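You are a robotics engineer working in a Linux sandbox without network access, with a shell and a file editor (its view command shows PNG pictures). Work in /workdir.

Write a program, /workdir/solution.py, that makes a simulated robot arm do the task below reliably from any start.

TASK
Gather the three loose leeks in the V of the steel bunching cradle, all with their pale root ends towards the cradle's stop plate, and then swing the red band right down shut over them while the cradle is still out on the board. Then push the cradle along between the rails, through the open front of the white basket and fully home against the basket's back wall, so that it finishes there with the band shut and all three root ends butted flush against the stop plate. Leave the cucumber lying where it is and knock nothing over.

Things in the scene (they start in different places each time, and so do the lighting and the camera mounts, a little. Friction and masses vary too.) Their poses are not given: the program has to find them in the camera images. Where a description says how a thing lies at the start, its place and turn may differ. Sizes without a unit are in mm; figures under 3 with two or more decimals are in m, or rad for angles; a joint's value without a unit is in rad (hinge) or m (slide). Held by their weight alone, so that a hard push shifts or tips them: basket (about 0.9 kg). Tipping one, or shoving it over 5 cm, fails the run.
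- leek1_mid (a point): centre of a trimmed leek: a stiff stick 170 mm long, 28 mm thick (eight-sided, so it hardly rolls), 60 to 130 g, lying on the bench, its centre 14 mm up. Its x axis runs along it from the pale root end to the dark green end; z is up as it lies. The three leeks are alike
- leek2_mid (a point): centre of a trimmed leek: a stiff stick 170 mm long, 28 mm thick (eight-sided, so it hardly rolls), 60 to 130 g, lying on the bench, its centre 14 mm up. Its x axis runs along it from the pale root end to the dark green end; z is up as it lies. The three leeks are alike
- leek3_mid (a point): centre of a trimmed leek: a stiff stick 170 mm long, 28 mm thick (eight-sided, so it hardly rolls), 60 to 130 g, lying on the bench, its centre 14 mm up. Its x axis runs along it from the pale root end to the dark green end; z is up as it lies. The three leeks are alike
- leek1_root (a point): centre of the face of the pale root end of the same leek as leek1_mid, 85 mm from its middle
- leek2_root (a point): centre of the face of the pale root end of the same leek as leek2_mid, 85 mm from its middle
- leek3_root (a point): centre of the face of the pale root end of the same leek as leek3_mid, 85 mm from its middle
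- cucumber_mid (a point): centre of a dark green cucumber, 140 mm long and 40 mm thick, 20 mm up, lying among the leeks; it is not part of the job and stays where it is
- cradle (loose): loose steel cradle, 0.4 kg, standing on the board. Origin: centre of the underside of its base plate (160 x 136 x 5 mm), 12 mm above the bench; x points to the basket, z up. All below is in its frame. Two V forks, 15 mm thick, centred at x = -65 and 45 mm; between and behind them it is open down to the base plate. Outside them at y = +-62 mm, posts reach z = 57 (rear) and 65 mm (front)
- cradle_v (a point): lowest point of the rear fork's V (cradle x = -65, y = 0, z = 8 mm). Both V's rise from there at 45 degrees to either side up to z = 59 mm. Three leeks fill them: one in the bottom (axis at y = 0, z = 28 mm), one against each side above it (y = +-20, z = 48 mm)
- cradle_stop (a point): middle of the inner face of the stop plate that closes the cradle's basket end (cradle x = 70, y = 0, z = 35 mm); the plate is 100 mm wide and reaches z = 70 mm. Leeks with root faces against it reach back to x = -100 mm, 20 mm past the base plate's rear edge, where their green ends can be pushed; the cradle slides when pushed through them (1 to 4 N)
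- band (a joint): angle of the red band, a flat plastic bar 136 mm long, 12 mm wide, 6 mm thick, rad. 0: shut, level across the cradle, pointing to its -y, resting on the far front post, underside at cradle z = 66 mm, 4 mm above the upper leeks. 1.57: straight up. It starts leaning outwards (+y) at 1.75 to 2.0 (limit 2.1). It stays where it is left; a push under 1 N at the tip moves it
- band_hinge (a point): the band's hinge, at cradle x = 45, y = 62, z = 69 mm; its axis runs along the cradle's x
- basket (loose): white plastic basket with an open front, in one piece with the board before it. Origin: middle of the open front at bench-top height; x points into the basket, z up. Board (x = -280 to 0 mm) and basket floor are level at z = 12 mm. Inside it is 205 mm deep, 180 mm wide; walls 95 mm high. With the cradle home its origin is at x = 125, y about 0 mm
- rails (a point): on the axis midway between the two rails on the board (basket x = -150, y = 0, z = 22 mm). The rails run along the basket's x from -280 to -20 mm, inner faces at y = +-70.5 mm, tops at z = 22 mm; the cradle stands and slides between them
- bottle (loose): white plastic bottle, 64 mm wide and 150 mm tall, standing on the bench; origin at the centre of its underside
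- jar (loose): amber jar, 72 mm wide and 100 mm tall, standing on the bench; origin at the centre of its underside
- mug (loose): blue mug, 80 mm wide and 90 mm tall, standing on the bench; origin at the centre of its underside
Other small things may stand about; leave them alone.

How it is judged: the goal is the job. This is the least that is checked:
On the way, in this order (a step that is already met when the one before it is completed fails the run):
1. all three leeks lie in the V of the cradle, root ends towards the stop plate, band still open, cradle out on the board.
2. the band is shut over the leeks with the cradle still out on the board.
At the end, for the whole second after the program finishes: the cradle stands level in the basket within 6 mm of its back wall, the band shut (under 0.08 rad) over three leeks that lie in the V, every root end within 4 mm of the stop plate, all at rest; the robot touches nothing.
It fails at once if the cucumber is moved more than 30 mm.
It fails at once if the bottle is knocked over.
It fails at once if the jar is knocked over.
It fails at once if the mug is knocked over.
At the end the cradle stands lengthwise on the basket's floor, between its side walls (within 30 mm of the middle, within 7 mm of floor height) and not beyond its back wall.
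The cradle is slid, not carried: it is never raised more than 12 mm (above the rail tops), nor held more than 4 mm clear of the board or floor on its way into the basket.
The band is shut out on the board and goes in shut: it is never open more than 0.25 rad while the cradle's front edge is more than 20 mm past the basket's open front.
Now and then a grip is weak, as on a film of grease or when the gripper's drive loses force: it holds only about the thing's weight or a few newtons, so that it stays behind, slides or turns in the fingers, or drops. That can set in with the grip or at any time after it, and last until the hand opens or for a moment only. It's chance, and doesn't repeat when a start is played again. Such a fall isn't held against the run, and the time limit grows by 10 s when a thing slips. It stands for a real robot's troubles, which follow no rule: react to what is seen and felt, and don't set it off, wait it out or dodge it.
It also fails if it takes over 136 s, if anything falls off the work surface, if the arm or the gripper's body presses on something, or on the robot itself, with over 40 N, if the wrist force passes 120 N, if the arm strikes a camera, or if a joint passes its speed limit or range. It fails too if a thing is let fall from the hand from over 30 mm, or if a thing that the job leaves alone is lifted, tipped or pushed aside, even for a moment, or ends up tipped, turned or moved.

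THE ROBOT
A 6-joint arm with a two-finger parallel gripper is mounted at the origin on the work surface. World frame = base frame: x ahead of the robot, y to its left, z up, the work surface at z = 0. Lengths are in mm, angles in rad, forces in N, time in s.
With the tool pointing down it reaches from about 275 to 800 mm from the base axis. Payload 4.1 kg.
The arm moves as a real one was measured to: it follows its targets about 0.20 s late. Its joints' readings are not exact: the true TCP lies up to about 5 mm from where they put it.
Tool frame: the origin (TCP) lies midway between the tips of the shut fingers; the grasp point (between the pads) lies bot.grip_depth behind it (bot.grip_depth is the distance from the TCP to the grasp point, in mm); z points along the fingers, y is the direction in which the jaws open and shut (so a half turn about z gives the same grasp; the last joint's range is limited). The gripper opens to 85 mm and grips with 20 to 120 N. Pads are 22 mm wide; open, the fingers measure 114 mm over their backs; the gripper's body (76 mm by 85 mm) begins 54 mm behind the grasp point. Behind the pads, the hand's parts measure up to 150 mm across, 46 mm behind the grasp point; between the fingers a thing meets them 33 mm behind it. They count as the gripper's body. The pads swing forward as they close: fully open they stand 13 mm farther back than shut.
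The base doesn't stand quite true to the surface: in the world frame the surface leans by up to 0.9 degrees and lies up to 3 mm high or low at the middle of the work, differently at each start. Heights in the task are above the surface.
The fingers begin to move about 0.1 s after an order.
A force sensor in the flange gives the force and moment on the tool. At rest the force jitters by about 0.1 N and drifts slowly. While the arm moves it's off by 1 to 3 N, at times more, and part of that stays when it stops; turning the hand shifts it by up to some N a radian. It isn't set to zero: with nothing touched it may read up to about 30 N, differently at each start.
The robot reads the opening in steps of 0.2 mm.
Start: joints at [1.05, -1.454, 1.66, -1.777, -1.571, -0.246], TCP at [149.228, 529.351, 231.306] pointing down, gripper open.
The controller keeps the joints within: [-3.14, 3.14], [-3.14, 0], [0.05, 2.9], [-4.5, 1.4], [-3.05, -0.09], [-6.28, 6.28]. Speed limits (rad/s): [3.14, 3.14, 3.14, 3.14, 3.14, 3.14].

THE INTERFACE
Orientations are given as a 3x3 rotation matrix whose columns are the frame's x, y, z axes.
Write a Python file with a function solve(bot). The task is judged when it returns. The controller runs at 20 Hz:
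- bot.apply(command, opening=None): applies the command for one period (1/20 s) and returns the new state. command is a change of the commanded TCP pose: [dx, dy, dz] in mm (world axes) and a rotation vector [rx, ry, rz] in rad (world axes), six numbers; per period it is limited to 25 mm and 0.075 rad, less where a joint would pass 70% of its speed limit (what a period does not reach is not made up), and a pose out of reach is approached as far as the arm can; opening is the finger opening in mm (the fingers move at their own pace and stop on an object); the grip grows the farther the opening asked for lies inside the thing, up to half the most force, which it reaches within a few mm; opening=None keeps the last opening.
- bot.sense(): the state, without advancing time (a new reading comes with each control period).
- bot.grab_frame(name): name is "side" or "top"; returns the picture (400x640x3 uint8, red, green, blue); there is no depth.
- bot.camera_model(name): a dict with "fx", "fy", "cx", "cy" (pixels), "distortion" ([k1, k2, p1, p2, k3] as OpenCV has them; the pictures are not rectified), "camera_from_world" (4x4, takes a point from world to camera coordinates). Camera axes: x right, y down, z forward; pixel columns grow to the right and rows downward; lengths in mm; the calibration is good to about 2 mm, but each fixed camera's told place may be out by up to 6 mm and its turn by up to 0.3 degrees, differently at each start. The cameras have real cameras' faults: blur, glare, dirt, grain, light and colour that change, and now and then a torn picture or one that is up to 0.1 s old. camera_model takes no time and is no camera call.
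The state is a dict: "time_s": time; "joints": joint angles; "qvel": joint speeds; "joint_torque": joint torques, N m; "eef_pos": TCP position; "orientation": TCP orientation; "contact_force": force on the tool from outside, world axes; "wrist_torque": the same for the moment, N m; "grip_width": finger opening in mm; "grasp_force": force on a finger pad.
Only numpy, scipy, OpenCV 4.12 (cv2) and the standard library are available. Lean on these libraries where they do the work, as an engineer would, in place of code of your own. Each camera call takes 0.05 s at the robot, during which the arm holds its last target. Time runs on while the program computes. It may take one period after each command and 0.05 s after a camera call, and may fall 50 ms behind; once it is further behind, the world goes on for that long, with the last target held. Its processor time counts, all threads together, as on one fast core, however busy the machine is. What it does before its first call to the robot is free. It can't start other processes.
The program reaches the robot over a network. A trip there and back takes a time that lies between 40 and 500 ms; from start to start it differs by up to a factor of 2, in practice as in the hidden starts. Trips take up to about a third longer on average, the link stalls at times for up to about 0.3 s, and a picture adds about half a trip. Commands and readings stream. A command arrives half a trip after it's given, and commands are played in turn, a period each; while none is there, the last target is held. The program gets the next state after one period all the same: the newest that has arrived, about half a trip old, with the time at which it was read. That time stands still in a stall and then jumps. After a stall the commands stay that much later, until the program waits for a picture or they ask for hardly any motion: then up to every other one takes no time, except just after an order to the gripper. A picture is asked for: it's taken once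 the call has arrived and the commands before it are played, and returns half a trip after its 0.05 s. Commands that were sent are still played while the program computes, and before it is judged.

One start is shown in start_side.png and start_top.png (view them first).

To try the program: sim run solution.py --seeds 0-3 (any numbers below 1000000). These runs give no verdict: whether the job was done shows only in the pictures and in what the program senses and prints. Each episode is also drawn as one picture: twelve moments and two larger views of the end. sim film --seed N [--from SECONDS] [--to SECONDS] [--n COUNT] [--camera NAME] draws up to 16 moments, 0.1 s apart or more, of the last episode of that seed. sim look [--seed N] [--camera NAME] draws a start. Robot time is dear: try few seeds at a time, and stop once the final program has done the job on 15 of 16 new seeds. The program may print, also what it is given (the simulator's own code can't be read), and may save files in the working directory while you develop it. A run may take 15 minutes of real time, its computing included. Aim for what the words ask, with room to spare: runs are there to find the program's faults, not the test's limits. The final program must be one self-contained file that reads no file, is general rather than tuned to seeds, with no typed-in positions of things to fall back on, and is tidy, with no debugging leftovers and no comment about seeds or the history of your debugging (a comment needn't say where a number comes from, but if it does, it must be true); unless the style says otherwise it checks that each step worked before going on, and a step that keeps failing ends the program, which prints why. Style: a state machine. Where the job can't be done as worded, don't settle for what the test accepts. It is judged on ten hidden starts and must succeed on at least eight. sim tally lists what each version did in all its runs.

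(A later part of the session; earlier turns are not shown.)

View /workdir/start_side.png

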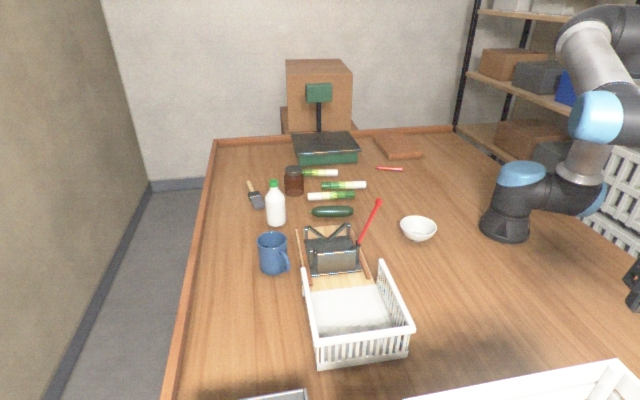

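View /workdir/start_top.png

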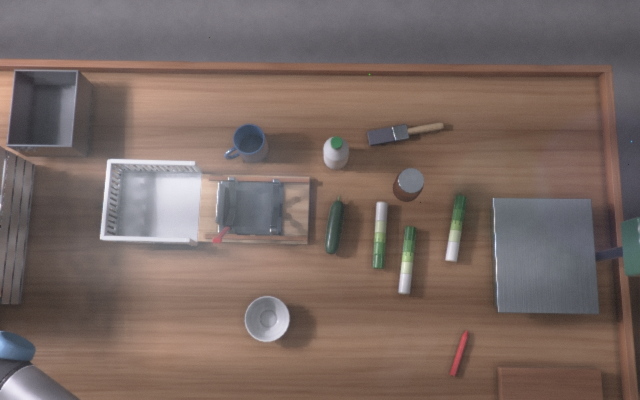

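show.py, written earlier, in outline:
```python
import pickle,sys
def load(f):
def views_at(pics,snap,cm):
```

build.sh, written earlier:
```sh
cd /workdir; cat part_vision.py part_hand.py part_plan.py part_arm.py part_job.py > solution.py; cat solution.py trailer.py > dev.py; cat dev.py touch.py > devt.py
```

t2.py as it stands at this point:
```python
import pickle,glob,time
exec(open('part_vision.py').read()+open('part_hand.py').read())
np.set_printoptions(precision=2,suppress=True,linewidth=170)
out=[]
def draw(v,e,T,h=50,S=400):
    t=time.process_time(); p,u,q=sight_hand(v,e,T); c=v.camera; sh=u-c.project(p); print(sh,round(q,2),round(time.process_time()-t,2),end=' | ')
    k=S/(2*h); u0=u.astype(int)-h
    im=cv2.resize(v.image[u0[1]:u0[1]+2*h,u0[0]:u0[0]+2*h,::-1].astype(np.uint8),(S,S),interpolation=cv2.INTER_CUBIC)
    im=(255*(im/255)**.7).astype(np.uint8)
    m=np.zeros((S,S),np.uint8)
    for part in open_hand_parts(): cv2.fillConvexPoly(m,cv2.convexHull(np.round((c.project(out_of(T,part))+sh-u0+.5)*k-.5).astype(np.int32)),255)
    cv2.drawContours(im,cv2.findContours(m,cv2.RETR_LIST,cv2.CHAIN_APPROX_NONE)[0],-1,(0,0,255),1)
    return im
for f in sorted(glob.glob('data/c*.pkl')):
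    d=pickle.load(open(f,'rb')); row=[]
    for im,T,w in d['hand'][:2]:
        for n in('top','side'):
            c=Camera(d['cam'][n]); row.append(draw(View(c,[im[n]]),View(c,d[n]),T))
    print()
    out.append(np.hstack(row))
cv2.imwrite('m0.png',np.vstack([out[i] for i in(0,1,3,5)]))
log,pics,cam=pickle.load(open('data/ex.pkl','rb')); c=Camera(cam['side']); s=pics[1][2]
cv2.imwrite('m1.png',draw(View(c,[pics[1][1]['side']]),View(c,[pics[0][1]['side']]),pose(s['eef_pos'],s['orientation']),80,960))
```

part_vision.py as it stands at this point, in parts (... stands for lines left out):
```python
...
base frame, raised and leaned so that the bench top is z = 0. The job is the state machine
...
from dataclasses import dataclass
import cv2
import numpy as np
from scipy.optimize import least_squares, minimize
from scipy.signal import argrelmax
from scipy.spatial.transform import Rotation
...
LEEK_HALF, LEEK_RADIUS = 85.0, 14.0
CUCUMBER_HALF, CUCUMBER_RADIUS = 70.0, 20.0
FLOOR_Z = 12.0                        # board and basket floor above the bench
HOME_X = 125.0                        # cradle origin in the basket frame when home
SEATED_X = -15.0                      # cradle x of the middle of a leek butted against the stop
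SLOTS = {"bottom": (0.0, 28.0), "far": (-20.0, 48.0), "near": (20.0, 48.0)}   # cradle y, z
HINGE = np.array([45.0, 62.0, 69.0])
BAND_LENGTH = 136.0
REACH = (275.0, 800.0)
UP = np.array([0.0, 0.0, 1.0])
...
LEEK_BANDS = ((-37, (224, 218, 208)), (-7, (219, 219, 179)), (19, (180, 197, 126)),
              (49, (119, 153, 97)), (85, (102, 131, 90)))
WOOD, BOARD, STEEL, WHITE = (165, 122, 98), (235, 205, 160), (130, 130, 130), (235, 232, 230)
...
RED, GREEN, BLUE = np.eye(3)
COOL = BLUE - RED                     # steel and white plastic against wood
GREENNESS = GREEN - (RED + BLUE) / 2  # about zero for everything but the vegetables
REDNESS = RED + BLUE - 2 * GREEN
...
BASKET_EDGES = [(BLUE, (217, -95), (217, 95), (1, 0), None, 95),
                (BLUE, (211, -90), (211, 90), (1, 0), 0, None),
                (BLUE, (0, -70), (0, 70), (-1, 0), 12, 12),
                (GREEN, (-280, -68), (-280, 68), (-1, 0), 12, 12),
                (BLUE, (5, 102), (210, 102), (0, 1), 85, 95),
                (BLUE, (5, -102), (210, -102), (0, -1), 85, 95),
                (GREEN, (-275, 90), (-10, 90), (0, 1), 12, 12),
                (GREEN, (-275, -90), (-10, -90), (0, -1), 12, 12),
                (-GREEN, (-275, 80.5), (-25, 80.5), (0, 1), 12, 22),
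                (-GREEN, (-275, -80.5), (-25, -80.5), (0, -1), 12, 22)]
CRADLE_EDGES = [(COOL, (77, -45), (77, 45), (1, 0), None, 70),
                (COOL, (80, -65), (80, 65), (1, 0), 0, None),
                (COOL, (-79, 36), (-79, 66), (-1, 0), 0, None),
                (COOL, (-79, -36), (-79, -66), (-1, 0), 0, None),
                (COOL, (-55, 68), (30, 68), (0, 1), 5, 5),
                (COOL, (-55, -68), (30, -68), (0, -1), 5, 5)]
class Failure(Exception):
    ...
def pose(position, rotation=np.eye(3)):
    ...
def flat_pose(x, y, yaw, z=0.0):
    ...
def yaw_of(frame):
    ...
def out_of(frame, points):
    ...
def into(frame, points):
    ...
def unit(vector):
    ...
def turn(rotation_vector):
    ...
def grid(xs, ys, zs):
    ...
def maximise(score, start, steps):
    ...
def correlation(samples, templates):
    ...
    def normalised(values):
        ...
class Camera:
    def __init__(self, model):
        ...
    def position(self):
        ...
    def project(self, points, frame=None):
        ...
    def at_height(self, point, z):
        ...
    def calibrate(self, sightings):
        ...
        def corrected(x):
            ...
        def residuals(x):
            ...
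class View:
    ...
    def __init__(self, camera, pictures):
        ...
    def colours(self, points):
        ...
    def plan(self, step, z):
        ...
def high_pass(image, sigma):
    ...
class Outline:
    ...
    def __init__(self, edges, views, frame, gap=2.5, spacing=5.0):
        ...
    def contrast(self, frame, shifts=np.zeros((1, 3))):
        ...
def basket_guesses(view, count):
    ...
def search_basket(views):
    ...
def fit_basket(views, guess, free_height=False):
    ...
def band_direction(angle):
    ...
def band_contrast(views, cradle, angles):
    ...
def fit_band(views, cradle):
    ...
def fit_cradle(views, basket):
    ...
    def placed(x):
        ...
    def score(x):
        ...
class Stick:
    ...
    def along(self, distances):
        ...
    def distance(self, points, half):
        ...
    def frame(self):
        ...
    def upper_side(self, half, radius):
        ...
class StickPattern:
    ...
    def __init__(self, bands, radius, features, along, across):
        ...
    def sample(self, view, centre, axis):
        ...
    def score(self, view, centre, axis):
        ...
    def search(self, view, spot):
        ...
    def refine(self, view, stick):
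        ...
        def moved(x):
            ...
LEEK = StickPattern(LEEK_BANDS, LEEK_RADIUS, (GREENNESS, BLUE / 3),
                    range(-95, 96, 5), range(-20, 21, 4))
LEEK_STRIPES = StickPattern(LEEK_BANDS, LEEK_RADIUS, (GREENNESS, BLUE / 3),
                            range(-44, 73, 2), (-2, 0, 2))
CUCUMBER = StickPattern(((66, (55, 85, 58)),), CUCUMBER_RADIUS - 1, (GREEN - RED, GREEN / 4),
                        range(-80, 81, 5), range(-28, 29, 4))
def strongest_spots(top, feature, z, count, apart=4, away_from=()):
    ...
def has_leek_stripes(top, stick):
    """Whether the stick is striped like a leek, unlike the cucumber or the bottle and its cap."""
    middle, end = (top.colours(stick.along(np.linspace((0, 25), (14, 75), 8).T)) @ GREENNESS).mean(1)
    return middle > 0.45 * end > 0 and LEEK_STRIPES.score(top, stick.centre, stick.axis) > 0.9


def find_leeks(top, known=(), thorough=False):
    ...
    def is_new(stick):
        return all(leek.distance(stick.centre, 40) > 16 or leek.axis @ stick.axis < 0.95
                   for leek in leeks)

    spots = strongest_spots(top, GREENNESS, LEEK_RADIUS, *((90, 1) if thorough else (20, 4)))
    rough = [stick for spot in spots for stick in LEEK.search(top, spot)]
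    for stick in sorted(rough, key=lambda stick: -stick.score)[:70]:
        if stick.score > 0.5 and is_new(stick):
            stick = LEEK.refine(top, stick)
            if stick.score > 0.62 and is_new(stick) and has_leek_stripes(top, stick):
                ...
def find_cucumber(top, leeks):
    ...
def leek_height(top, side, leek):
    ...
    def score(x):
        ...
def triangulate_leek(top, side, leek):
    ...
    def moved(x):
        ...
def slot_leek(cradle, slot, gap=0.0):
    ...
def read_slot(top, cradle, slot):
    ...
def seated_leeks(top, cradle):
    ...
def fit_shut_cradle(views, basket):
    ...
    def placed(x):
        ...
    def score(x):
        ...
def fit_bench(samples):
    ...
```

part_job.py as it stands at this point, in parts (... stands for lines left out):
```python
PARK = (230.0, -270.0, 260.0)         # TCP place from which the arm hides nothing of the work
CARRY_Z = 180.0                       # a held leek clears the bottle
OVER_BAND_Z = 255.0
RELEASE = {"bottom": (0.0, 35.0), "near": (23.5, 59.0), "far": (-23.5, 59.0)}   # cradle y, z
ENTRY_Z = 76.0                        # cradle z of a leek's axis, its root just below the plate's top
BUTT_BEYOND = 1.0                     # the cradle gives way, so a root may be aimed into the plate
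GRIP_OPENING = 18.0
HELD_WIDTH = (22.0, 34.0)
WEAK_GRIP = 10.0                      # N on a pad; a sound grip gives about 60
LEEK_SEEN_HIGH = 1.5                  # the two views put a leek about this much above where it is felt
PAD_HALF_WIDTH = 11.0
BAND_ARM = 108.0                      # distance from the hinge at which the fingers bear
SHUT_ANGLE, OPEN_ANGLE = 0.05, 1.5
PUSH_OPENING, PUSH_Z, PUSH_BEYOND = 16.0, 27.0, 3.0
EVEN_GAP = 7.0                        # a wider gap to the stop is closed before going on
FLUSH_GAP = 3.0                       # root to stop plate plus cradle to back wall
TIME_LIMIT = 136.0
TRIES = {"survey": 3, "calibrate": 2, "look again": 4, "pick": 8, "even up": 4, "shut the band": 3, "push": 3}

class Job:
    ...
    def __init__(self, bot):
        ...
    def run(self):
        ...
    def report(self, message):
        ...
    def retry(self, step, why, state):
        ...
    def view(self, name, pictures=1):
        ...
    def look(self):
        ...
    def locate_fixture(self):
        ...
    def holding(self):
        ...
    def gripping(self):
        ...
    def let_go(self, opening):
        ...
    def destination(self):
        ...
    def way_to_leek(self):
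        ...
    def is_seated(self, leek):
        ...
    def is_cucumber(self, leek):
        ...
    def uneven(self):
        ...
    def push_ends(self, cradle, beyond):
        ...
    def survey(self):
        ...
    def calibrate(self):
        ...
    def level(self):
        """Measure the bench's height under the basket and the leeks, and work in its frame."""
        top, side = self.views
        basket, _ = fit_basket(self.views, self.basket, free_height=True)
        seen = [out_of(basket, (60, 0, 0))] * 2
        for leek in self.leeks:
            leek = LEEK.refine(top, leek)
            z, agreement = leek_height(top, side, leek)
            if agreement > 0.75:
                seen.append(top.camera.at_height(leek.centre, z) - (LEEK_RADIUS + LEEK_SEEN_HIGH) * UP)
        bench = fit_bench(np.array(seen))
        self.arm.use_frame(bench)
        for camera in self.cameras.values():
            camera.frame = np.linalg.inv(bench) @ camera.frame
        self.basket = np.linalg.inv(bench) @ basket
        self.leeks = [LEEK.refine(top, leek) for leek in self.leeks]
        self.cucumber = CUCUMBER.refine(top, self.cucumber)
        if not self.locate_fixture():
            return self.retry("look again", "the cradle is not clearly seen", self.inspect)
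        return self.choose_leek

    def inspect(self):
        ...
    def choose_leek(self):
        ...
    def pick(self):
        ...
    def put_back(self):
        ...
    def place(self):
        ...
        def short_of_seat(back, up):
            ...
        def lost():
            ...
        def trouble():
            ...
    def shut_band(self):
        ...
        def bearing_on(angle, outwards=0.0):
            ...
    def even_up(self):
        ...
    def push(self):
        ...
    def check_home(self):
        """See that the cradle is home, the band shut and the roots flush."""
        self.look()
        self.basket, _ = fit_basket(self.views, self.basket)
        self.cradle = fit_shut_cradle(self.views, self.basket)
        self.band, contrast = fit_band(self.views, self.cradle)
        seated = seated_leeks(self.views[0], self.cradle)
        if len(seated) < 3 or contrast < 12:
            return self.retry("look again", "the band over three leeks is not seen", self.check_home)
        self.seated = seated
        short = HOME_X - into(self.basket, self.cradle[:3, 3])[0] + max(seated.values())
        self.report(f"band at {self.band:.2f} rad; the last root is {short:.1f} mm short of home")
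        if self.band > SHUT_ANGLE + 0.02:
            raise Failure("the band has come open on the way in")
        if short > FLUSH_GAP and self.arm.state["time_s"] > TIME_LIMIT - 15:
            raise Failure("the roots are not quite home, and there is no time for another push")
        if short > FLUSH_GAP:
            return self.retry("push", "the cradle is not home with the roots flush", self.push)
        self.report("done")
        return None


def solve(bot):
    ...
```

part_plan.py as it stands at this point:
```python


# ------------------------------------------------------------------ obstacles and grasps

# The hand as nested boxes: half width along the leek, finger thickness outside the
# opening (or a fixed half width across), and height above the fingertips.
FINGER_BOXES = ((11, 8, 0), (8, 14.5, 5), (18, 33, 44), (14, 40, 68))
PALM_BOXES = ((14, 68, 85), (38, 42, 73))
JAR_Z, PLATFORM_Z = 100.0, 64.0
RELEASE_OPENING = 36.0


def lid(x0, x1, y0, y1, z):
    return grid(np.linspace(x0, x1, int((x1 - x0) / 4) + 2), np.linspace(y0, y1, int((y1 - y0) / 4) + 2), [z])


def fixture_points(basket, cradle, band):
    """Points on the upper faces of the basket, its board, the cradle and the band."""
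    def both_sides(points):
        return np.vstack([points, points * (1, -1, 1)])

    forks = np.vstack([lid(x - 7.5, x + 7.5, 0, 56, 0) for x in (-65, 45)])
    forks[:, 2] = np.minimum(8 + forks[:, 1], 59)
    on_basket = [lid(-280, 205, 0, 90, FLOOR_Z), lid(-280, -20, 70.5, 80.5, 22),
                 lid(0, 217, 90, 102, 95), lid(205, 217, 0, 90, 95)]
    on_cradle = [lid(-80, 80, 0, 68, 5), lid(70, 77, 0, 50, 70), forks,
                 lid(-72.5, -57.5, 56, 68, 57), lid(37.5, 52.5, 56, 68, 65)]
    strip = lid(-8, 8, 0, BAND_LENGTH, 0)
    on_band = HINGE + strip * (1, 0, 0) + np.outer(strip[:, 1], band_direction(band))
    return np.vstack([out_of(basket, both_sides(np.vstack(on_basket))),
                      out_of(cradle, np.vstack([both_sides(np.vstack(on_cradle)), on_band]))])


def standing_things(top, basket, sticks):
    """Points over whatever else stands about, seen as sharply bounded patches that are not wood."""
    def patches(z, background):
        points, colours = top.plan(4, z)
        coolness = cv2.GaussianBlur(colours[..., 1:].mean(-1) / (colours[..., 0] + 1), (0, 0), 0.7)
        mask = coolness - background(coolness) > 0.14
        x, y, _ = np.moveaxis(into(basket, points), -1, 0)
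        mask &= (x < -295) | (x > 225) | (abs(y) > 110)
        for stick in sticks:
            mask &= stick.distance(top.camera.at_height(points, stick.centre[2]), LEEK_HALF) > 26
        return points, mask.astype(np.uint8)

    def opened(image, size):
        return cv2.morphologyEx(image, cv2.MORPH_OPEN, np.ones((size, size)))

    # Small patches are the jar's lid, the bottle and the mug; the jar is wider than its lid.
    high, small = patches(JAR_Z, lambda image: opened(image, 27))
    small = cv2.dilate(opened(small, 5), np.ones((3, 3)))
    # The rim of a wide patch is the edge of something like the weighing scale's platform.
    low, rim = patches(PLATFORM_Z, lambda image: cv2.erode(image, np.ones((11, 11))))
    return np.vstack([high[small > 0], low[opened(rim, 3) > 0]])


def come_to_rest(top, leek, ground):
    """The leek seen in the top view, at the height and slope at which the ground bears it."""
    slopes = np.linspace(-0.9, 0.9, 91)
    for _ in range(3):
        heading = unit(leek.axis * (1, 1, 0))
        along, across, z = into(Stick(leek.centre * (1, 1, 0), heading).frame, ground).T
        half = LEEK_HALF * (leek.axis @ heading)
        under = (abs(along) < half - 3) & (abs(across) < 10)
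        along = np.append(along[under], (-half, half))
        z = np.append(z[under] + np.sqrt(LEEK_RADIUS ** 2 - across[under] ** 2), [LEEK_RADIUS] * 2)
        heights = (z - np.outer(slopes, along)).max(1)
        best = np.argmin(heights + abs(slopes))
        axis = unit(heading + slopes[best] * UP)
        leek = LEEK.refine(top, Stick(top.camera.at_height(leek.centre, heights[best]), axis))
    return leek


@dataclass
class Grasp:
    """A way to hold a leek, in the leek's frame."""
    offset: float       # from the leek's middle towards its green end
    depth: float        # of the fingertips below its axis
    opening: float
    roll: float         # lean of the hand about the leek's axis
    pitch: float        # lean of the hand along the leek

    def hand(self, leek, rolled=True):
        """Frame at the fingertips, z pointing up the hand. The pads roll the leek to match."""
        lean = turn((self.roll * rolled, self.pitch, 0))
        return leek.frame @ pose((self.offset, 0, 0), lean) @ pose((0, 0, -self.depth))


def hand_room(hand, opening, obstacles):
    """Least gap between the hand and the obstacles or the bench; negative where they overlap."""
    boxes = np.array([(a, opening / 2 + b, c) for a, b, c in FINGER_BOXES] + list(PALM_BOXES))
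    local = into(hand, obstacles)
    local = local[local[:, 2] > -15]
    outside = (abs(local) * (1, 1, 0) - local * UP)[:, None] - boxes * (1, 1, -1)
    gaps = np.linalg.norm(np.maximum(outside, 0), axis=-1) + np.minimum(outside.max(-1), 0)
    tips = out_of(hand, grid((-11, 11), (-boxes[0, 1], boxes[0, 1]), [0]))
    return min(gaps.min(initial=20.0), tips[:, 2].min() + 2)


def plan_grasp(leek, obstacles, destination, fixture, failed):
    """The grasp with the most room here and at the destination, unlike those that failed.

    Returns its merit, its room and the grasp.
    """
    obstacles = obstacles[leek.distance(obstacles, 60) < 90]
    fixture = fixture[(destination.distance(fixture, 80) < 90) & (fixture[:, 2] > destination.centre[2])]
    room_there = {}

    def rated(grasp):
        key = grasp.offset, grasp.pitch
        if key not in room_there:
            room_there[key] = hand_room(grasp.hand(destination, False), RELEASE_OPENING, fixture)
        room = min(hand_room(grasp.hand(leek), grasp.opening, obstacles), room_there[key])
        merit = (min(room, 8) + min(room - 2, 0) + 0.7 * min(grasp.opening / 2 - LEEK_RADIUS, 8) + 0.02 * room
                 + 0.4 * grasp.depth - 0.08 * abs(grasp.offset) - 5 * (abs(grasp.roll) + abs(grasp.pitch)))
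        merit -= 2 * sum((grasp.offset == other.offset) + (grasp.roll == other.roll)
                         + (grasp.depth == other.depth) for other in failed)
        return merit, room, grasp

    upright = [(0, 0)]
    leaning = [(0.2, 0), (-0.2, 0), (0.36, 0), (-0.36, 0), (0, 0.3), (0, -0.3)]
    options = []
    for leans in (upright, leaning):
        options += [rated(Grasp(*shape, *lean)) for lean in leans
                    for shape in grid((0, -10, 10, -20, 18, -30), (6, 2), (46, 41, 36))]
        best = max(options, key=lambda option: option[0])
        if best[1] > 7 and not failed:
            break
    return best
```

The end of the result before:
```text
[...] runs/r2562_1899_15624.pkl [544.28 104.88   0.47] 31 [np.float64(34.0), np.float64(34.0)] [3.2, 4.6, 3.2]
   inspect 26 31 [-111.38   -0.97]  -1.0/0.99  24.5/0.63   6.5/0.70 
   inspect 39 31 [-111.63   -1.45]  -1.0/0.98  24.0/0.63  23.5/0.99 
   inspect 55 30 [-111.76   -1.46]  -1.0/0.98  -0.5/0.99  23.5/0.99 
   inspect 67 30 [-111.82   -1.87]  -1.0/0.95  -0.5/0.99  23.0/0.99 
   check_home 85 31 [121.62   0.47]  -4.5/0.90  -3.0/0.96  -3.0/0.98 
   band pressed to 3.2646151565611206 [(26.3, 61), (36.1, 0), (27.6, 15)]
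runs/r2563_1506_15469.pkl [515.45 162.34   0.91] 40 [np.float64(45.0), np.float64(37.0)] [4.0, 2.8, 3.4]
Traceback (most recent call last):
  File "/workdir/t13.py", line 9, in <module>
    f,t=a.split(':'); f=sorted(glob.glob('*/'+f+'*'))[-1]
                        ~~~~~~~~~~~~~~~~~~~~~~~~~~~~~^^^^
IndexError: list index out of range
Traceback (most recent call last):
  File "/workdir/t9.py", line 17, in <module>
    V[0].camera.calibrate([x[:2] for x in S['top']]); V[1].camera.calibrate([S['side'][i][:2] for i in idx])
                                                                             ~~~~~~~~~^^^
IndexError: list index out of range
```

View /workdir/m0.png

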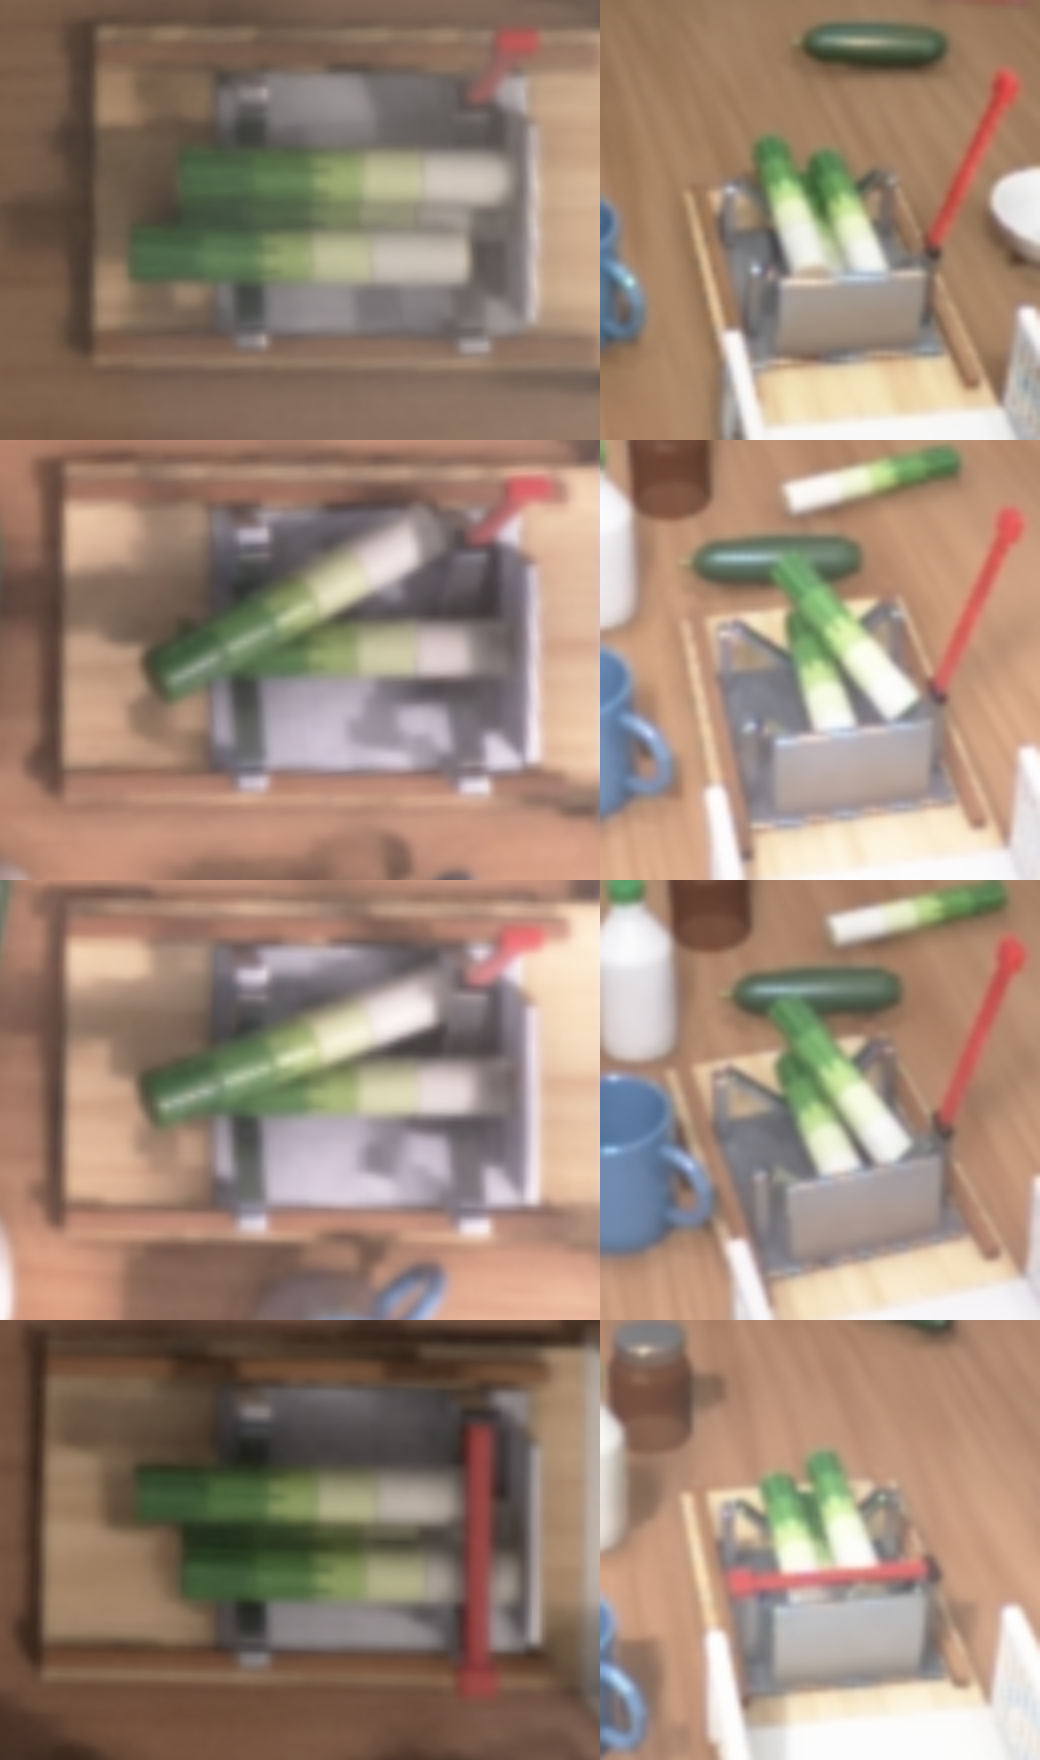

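```bash
cd /workdir; cat > t14.py <<'E'
from show import *
import glob
log,pics,snaps,cm=load(glob.glob('runs/r2693*')[0])
for t in(42,45,48,121):
    s=min((s for s in snaps if s[0]=='inspect'),key=lambda s:abs(s[1]-t)); top,side=views_at(pics,s,cm); c=s[4]['cradle']
    l=Stick(top.camera.at_height(out_of(c,(-42,28,60)),14),c[:3,:3]@unit(np.array([-.87,-.48,0]))); l=LEEK.refine(top,l)
    print(t,into(c,top.camera.at_height(l.centre,72)),l.score,LEEK_STRIPES.score(top,l.centre,l.axis),has_leek_stripes(top,l),[(round(k.score,2),into(c,k.centre)[:2]) for k in find_leeks(top,thorough=True)])
print('edges')
for f in sorted(glob.glob('runs/*')+glob.glob('old/*')):
    log,pics,snaps,cm=load(f); L=[l[2] for l in log if l[0]=='shut_band']
    if not L: continue
    s=[s for s in snaps if s[0]=='level'][0]; B=np.linalg.inv(s[4]['bench'])
    Bc=np.linalg.inv(s[4]['cams']['top']@np.linalg.inv(snaps[1][4]['cams']['top'])); dz=min(into(Bc,p['eef_pos'])[2] for p in L)-84+.5
    V=[View(Camera(cm[n]),[q[3] for q in pics if q[0]=='survey' and q[1]==n]) for n in('top','side')]
    for v,n in zip(V,('top','side')): v.camera.frame=pose((0,0,-dz))@s[4]['cams'][n]
    b,_=fit_basket(V[:1],s[4]['basket']); c,_=fit_cradle(V[:1],b); xs=np.arange(-8,8,.25); o=[]
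    for v in V:
        for E,F in ((BASKET_EDGES[:4],b),(CRADLE_EDGES[1:2],c)):
            for e in E:
                try: sc=Outline([e],[v],F).contrast(F,np.outer(xs,F[:3,0])); o.append('%5.1f/%3d'%(xs[sc.argmax()],sc.max()))
                except Exception: pass
        o.append('|')
    print(f[-19:-10],'%4.1f'%dz,*o)
E
python3 t14.py 2>&1 | sed 's/array//g;s/np.float..//g'
```

```text
42 [-41.59  27.8   60.  ] 0.8053936958312988 0.89132285 False [((0.94), ([-329.92,  108.5 ]))]
45 [-40.45  28.15  60.  ] 0.759539783000946 0.8943439 False [((0.94), ([-330.33,  109.35]))]
48 [-41.35  27.74  60.  ] 0.7810593247413635 0.8915547 False [((0.94), ([-330.53,  108.57]))]
121 [-39.72  26.4   60.  ] 0.7930225133895874 0.8940795 False [((0.93), ([-313.72,  174.55]))]
edges
2564_1534  1.5  -0.8/ 92   1.0/ 48   1.0/ 74 |  -0.5/ 44   2.8/ 29   1.5/  9   2.0/ 11 |
2613_1555  1.8  -0.2/ 20  -0.8/  2   0.0/ 60 |  -0.2/ 65   0.5/  8   3.2/ 17   0.8/  6 |
2708_1544  3.3  -0.2/125   1.2/ 36   0.5/ 83 |   2.2/ 84   3.5/ 12   6.8/ 25   2.2/ 19 |
2725_1870  0.8  -0.5/ 84   1.2/ 37   0.5/ 74 |  -1.2/ 57   0.0/  7   2.2/ 28  -0.2/ 11 |
2734_1656  3.4  -0.2/121   0.8/ 29   0.5/ 84 |   0.8/ 22   3.5/ 23   4.5/ 27   1.5/ 12 |
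2783_1640  0.6  -1.0/ 89   1.2/ 42   0.8/ 69 |  -2.8/ 60   0.8/ 24   3.5/ 17  -0.8/ 15 |
2829_1538  1.7  -0.5/ 82   1.5/ 17   0.8/ 60 |  -3.2/ 22   0.0/ 17   3.0/ 20   1.8/ 15 |
3033_1767  0.2  -0.5/ 98   1.5/ 34   0.5/ 74 |  -5.2/ 41  -0.8/ 20   3.0/ 28  -1.0/ 18 |
3078_1715  1.8  -0.8/ 79   1.5/ 42   0.5/ 64 |   0.2/ 41  -1.2/  3   2.5/  8  -1.0/  6 |
3172_1733  1.9  -0.8/105   1.0/ 46   1.0/ 41 |  -0.2/ 66   1.8/ 32   6.0/ 23   2.2/ 15 |
2562_1899  3.8  -1.2/ 62   1.5/ 31   0.8/ 63 |  -4.5/ 40  -0.5/ 17   3.5/ 27  -0.2/ 14 |
2563_1506  2.9  -1.0/ 88   1.2/ 34   0.0/ 81 |  -0.2/ 72   1.0/ 11   3.2/ 24   2.0/ 15 |
2743_1637  0.7  -1.0/ 96   1.0/ 45   1.0/ 46 |   0.0/ 70   2.2/ 29   3.0/ 20   3.0/ 15 |
2800_1472 -0.9  -0.5/ 82   1.5/ 32   0.2/ 95 |  -3.2/ 35  -3.0/  2  -1.2/ 17  -2.5/  2 |
```

```bash
cd /workdir; python3 - <<'E'
s=open('part_vision.py').read()
s=s.replace('''    return middle > 0.45 * end > 0 and LEEK_STRIPES.score(top, stick.centre, stick.axis) > 0.9
''','''    stripes = LEEK_STRIPES.score(top, stick.centre, stick.axis)
    return middle > 0.45 * end > 0 and stripes > 0.85 and stripes + stick.score > 1.6
''').replace('stick.score > 0.62 and is_new(stick) and','is_new(stick) and')
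open('part_vision.py','w').write(s)
s=open('part_job.py').read()
s=s.replace('''LEEK_SEEN_HIGH = 1.5                  # the two views put a leek about this much above where it is felt''','''TOUCH_OFFSET = 1.5                    # by touch the basket is this much higher than seen, the leeks lower''')
s=s.replace('- (LEEK_RADIUS + LEEK_SEEN_HIGH) * UP)','- LEEK_RADIUS * UP)')
s=s.replace('''        self.arm.use_frame(bench)
''','''        self.arm.use_frame(fit_bench(seen + TOUCH_OFFSET * np.outer([1, 1, -1, -1, -1][:len(seen)], UP)))
''')
s=s.replace('SHUT_ANGLE, OPEN_ANGLE = 0.05, 1.5','SHUT_ANGLE, OPEN_ANGLE = 0.065, 1.5').replace('self.band > SHUT_ANGLE + 0.02','self.band > SHUT_ANGLE + 0.015')
open('part_job.py','w').write(s)
E
sh build.sh; python3 t13.py r2693:42 r2693:121 r2693:133 r2800:43 r2563:26 r2734:20 | sed 's/array//g;s/np.float..//g' | grep -v '0.0 s'; cat > t15.py <<'E'
from show import *
import glob
from multiprocessing import Pool
exec(open('t13.py').read().split('out=[]')[0])
def one(f):
    log,pics,snaps,cm=load(f); o=[]; n=0
    for i,s in enumerate(snaps):
        if s[0]!='inspect' or len(s[4]['seated'])==3: continue
        job=Job(FB(cm)); V=views_at(pics,s,cm); job.cameras=dict(top=V[0].camera,side=V[1].camera); job.views=V; job.basket=s[4]['basket']; job.cucumber=Stick(*s[4]['cuc']); job.locate_fixture(); job.seated=seated_leeks(V[0],job.cradle)
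        for th in(False,True):
            L=[l for l in find_leeks(V[0],thorough=th) if not job.is_seated(l) and not job.is_cucumber(l)]; n+=1
            if len(L)+len(job.seated)!=3: o.append((f[-19:-10],round(s[1]),th,list(job.seated),[(round(float(l.score),2),into(job.cradle,l.centre).round().tolist()) for l in L]))
    return n,o
with Pool(4) as p:
    R=p.map(one,glob.glob('runs/*')+glob.glob('old/*'))
print(sum(r[0] for r in R))
for r in R:
    for x in r[1]: print(*x)
E
OPENBLAS_NUM_THREADS=1 python3 t15.py
```

View /workdir/m0.png

```text
r2693:42 pick 1.08 [(0.94), (0.81)] (([-38.75,  25.22,  43.57]), ([-0.87, -0.41,  0.29]), ([-10.  ,   2.  ,  46.  ,   0.36,   0.  ]))
r2693:121 pick 1.0 [(0.93), (0.79)] (([-40.87,  22.44,  47.07]), ([-0.91, -0.29,  0.3 ]), ([-10.  ,   6.  ,  46.  ,   0.36,   0.  ]))
r2693:133 pick 1.02 [(0.93), (0.77)] (([-40.82,  22.22,  47.37]), ([-0.91, -0.29,  0.31]), ([-10.  ,   6.  ,  46.  ,   0.36,   0.  ]))
r2800:43 pick 0.86 [(0.96), (0.95), (0.94)] (([-45.14,   0.02,  26.55]), ([-1.  , -0.04,  0.08]), ([-10.,   6.,  46.,   0.,   0.]))
r2563:26 pick 0.88 [(0.95), (0.95), (0.94)] (([-44.56,   1.8 ,  28.45]), ([-0.99,  0.04,  0.12]), ([-10.,   6.,  46.,   0.,   0.]))
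r2734:20 pick 0.85 [(0.94), (0.89), (0.87)] (([-173.95,   22.04,   31.88]), ([-0.75,  0.66,  0.09]), ([ 0.,  6., 46.,  0.,  0.]))
130
2563_1506 38 False [] [(0.95, [-438.0, -16.0, 2.0]), (0.95, [-358.0, -26.0, 2.0])]
2563_1506 38 True [] [(0.95, [-438.0, -16.0, 2.0]), (0.95, [-358.0, -26.0, 2.0])]
2693_1215 30 False ['bottom'] [(0.94, [-330.0, 108.0, 2.0]), (0.93, [-514.0, 9.0, 2.0]), (0.81, [-532.0, -73.0, 2.0])]
2693_1215 30 True ['bottom'] [(0.94, [-330.0, 108.0, 2.0]), (0.93, [-514.0, 9.0, 2.0]), (0.81, [-532.0, -73.0, 2.0])]
2693_1215 96 False ['bottom'] [(0.94, [-323.0, 157.0, 2.0])]
2693_1215 96 True ['bottom'] [(0.94, [-323.0, 157.0, 2.0])]
2693_1215 119 False ['bottom'] [(0.94, [-314.0, 176.0, 2.0])]
2693_1215 119 True ['bottom'] [(0.94, [-314.0, 177.0, 2.0])]
2562_1899 26 False ['bottom'] [(0.95, [-439.0, 45.0, 2.0]), (0.94, [-351.0, 10.0, 2.0]), (0.74, [-93.0, -8.0, 2.0])]
2562_1899 26 True ['bottom'] [(0.95, [-439.0, 45.0, 2.0]), (0.94, [-351.0, 10.0, 2.0]), (0.74, [-93.0, -8.0, 2.0])]
2562_1899 39 True ['bottom', 'near'] [(0.95, [-439.0, 49.0, 2.0]), (0.68, [-45.0, -19.0, 2.0])]
2800_1472 54 False [] [(0.96, [-530.0, 17.0, 2.0]), (0.95, [-284.0, 45.0, 2.0])]
2800_1472 54 True [] [(0.96, [-530.0, 17.0, 2.0]), (0.95, [-284.0, 45.0, 2.0])]
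```

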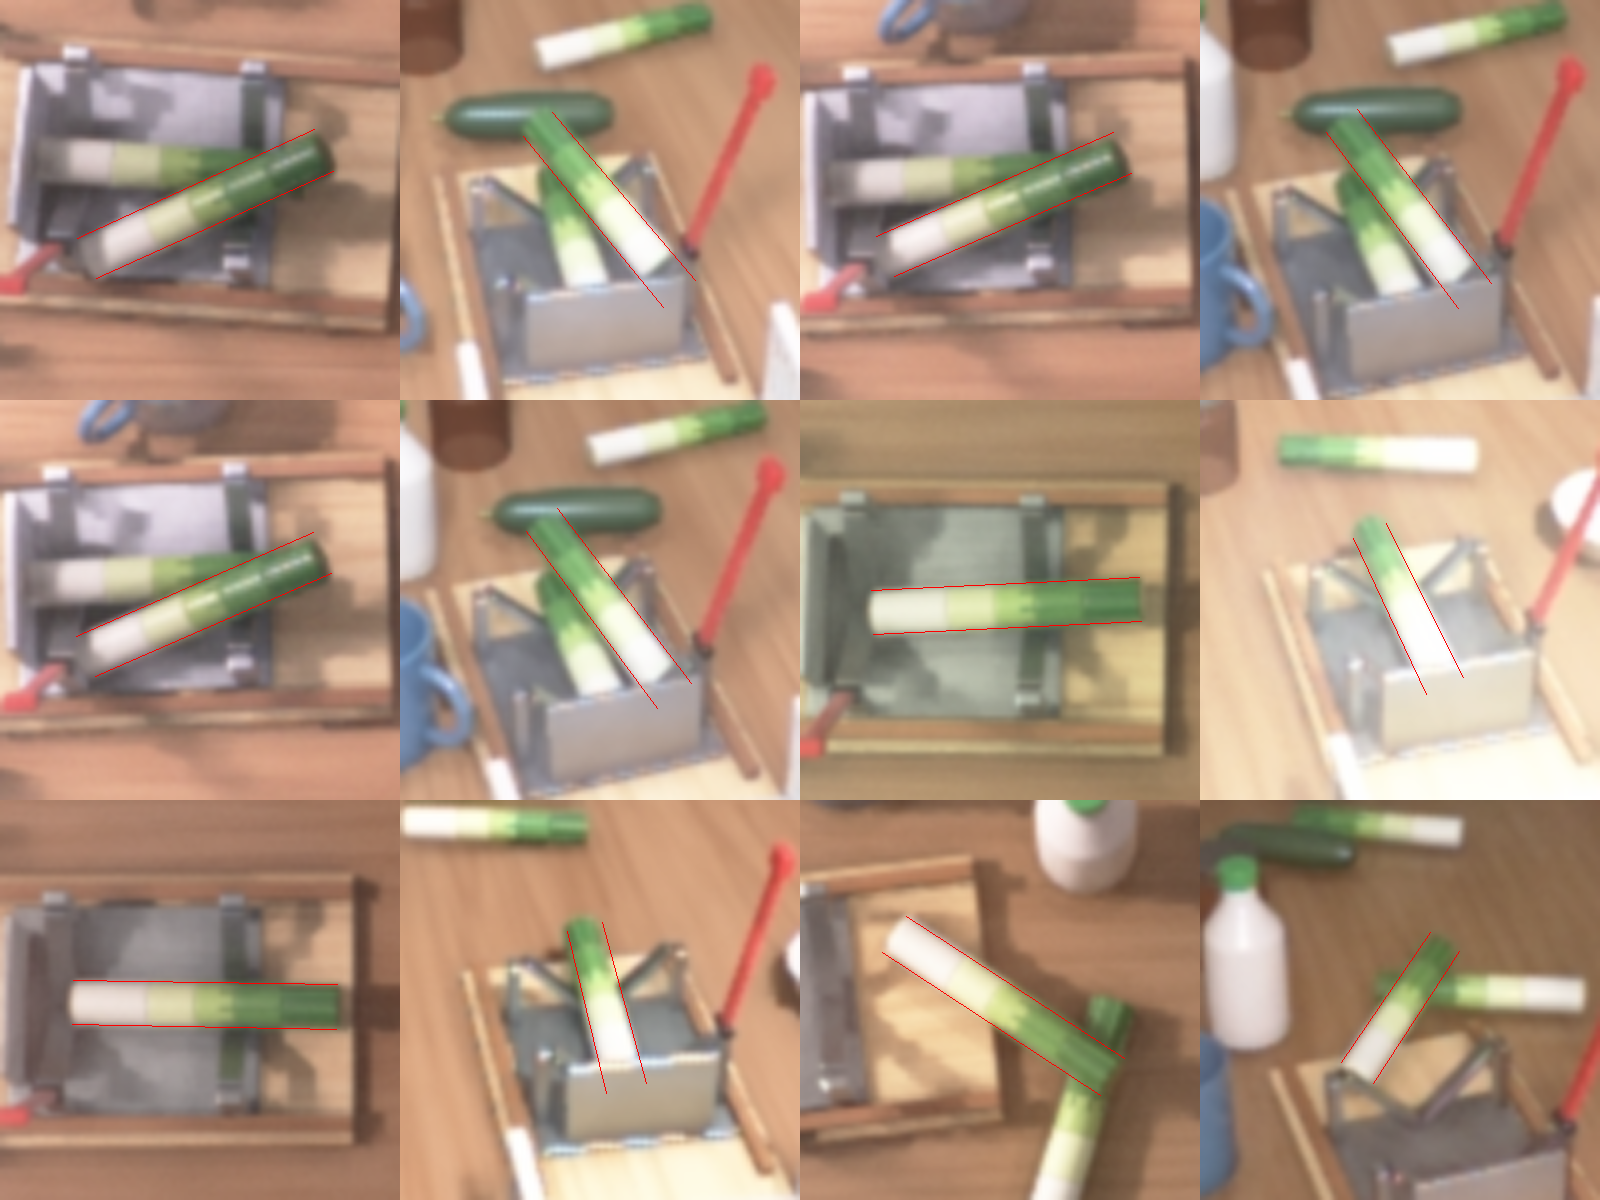

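```bash
cd /workdir; sed -i 's/obstacles\[leek.distance(obstacles, 60) < 90\]/obstacles[leek.distance(obstacles, 30) < 70 + obstacles[:, 2] \/ 2]/' part_plan.py; sh build.sh; (cat dev.py; echo "LO,HI=28,70"; cat drop.py) > devd.py; mv runs/* old/; sim run devd.py --seeds 108-109;  (cat dev.py; echo "LO,HI=10,34"; cat drop.py) > devd.py; sim run devd.py --seeds 111-113
```

```text
seed 108: ran (96.88 s, 2.34 s of it while the program computed)
  peaks (forces smoothed over 0.04 s; joint_speed as a share of its limit): {'wrist_N': 51.68, 'joint_speed': 0.62}
  printed:
    /workdir/runs/r2713_1670_15378.pkl
        [ 498. -274.   14.] [ 0.97 -0.26  0.  ] 0.94 [ 0.  6. 46.  0.  0.]
      25.9 s  band at 1.87 rad; in the V, with gap to the stop: bottom 1 mm
        [ 571. -418.   14.] [ 0.96 -0.28  0.  ] 0.95 [ 0.  6. 46.  0.  0.]
      41.5 s  band at 1.88 rad; in the V, with gap to the stop: bottom 0 mm, near 1 mm
        [ 540. -199.   14.] [-1.    0.09  0.  ] 0.93 [ 0.  6. 46.  0.  0.]
    DROP leek 3 step 67
      54.3 s  the leek slipped on its way down; trying again
      55.9 s  band at 1.87 rad; in the V, with gap to the stop: bottom 0 mm, far 21 mm, near 1 mm
      64.2 s  a root was short of the stop plate and has been pushed up; trying again
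      65.6 s  band at 1.87 rad; in the V, with gap to the stop: bottom 0 mm, far 0 mm, near 1 mm
      78.0 s  band at 0.03 rad; in the V, with gap to the stop: bottom -0 mm, far 0 mm, near 0 mm
      94.3 s  band at 0.05 rad; the last root is 0.3 mm short of home
      94.3 s  done
seed 109: ran (106.72 s, 2.78 s of it while the program computed)
  peaks (forces smoothed over 0.04 s; joint_speed as a share of its limit): {'wrist_N': 7.28, 'joint_speed': 0.59}
  printed:
    /workdir/runs/r2693_1215_15526.pkl
        [ 512. -349.   14.] [ 0.96 -0.26  0.  ] 0.93 [ 0.  6. 46.  0.  0.]
      29.7 s  band at 1.89 rad; in the V, with gap to the stop: bottom 1 mm
        [ 440. -247.   14.] [-0.98 -0.22  0.  ] 0.92 [ 0.  6. 46.  0.  0.]
    DROP leek 2 step 29
      41.2 s  the leek slipped on its way down; trying again
      43.0 s  band at 1.90 rad; in the V, with gap to the stop: bottom 1 mm, near 19 mm
      52.8 s  a root was short of the stop plate and has been pushed up; trying again
      54.4 s  band at 1.90 rad; in the V, with gap to the stop: bottom 0 mm, near 0 mm
        [ 530. -435.   14.] [ 0.96 -0.27  0.  ] 0.93 [ 0.  6. 46.  0.  0.]
      72.1 s  band at 1.90 rad; in the V, with gap to the stop: bottom 0 mm, far 2 mm, near 0 mm
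      87.8 s  band at 0.00 rad; in the V, with gap to the stop: bottom 0 mm, far 2 mm, near 0 mm
     103.7 s  band at 0.00 rad; the last root is 0.4 mm short of home
     103.7 s  done
seed 108 drawn, picture: /workdir/pics/film_53_108.png
seed 109 drawn, picture: /workdir/pics/film_53_109.png
2 run
seed 111: ran (97.12 s, 2.82 s of it while the program computed)
  peaks (forces smoothed over 0.04 s; joint_speed as a share of its limit): {'wrist_N': 8.39, 'joint_speed': 0.55}
  printed:
    /workdir/runs/r3045_1405_15716.pkl
        [ 475. -299.   14.] [-0.98  0.21  0.  ] 0.95 [ 0.  6. 46.  0.  0.]
      26.2 s  band at 1.83 rad; in the V, with gap to the stop: bottom 0 mm
        [ 538. -437.   14.] [ 0.95 -0.31  0.  ] 0.95 [ 0.  6. 46.  0.  0.]
      41.8 s  band at 1.83 rad; in the V, with gap to the stop: bottom 0 mm, near 0 mm
        [ 481. -496.   14.] [ 0.95 -0.31  0.  ] 0.96 [ 0.  6. 46.  0.  0.]
    DROP leek 3 step 16
      50.8 s  the leek slipped from the fingers; trying again
      52.4 s  band at 1.83 rad; in the V, with gap to the stop: bottom 0 mm, near 0 mm
        [ 531. -281.   32.] [ 0.32 -0.92 -0.21] 0.92 [ 0.  6. 46.  0.  0.]
      66.9 s  band at 1.83 rad; in the V, with gap to the stop: bottom 0 mm, far 0 mm, near 0 mm
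      80.4 s  band at 0.00 rad; in the V, with gap to the stop: bottom 0 mm, far 0 mm, near 1 mm
      94.5 s  band at 0.02 rad; the last root is 1.7 mm short of home
      94.5 s  done
seed 112: ran (106.92 s, 3.03 s of it while the program computed)
  peaks (forces smoothed over 0.04 s; joint_speed as a share of its limit): {'wrist_N': 7.95, 'joint_speed': 0.54}
  printed:
    /workdir/runs/r2533_1593_15486.pkl
        [ 471. -477.   14.] [1.   0.05 0.  ] 0.93 [ 0.  6. 46.  0.  0.]
      28.5 s  band at 1.85 rad; in the V, with gap to the stop: bottom -1 mm
        [ 480. -403.   14.] [-0.99  0.14  0.  ] 0.93 [ 0.  6. 46.  0.  0.]
      45.3 s  band at 1.85 rad; in the V, with gap to the stop: bottom -2 mm, near 0 mm
        [ 562. -239.   14.] [ 0.96 -0.28  0.  ] 0.93 [ 0.  6. 46.  0.  0.]
    DROP leek 3 step 10
      55.2 s  the leek slipped from the fingers; trying again
      56.7 s  band at 1.85 rad; in the V, with gap to the stop: bottom -2 mm, near -0 mm
        [ 593. -156.   14.] [ 0.78 -0.62  0.  ] 0.92 [ 0.  6. 46.  0.  0.]
      72.7 s  band at 1.85 rad; in the V, with gap to the stop: bottom -0 mm, far 0 mm, near 0 mm
      87.0 s  band at 0.01 rad; in the V, with gap to the stop: bottom -0 mm, far 0 mm, near 1 mm
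     104.1 s  band at 0.06 rad; the last root is 1.5 mm short of home
     104.1 s  done
seed 113: ran (103.72 s, 2.64 s of it while the program computed)
  peaks (forces smoothed over 0.04 s; joint_speed as a share of its limit): {'wrist_N': 8.64, 'joint_speed': 0.54}
  printed:
    /workdir/runs/r2796_1642_15712.pkl
        [ 494. -218.   14.] [-1.    0.02  0.  ] 0.88 [ 0.  6. 46.  0.  0.]
      29.1 s  band at 1.77 rad; in the V, with gap to the stop: bottom 2 mm
        [ 464. -278.   14.] [ 1.   -0.07  0.  ] 0.91 [ 0.  6. 46.  0.  0.]
    DROP leek 2 step 33
      40.8 s  the leek slipped on its way down; trying again
      42.4 s  band at 1.78 rad; in the V, with gap to the stop: bottom 2 mm, near 15 mm
      51.6 s  a root was short of the stop plate and has been pushed up; trying again
      52.8 s  band at 1.77 rad; in the V, with gap to the stop: bottom 0 mm, near 0 mm
        [ 495. -407.   14.] [ 0.94 -0.34  0.  ] 0.93 [ 0.  6. 46.  0.  0.]
      69.6 s  band at 1.78 rad; in the V, with gap to the stop: bottom 1 mm, far 2 mm, near 1 mm
      84.8 s  band at 0.00 rad; in the V, with gap to the stop: bottom 0 mm, far 2 mm, near 2 mm
     100.7 s  band at 0.02 rad; the last root is 2.6 mm short of home
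     100.7 s  done
seed 111 drawn, picture: /workdir/pics/film_56_111.png
seed 112 drawn, picture: /workdir/pics/film_56_112.png
seed 113 drawn, picture: /workdir/pics/film_56_113.png
3 run
```

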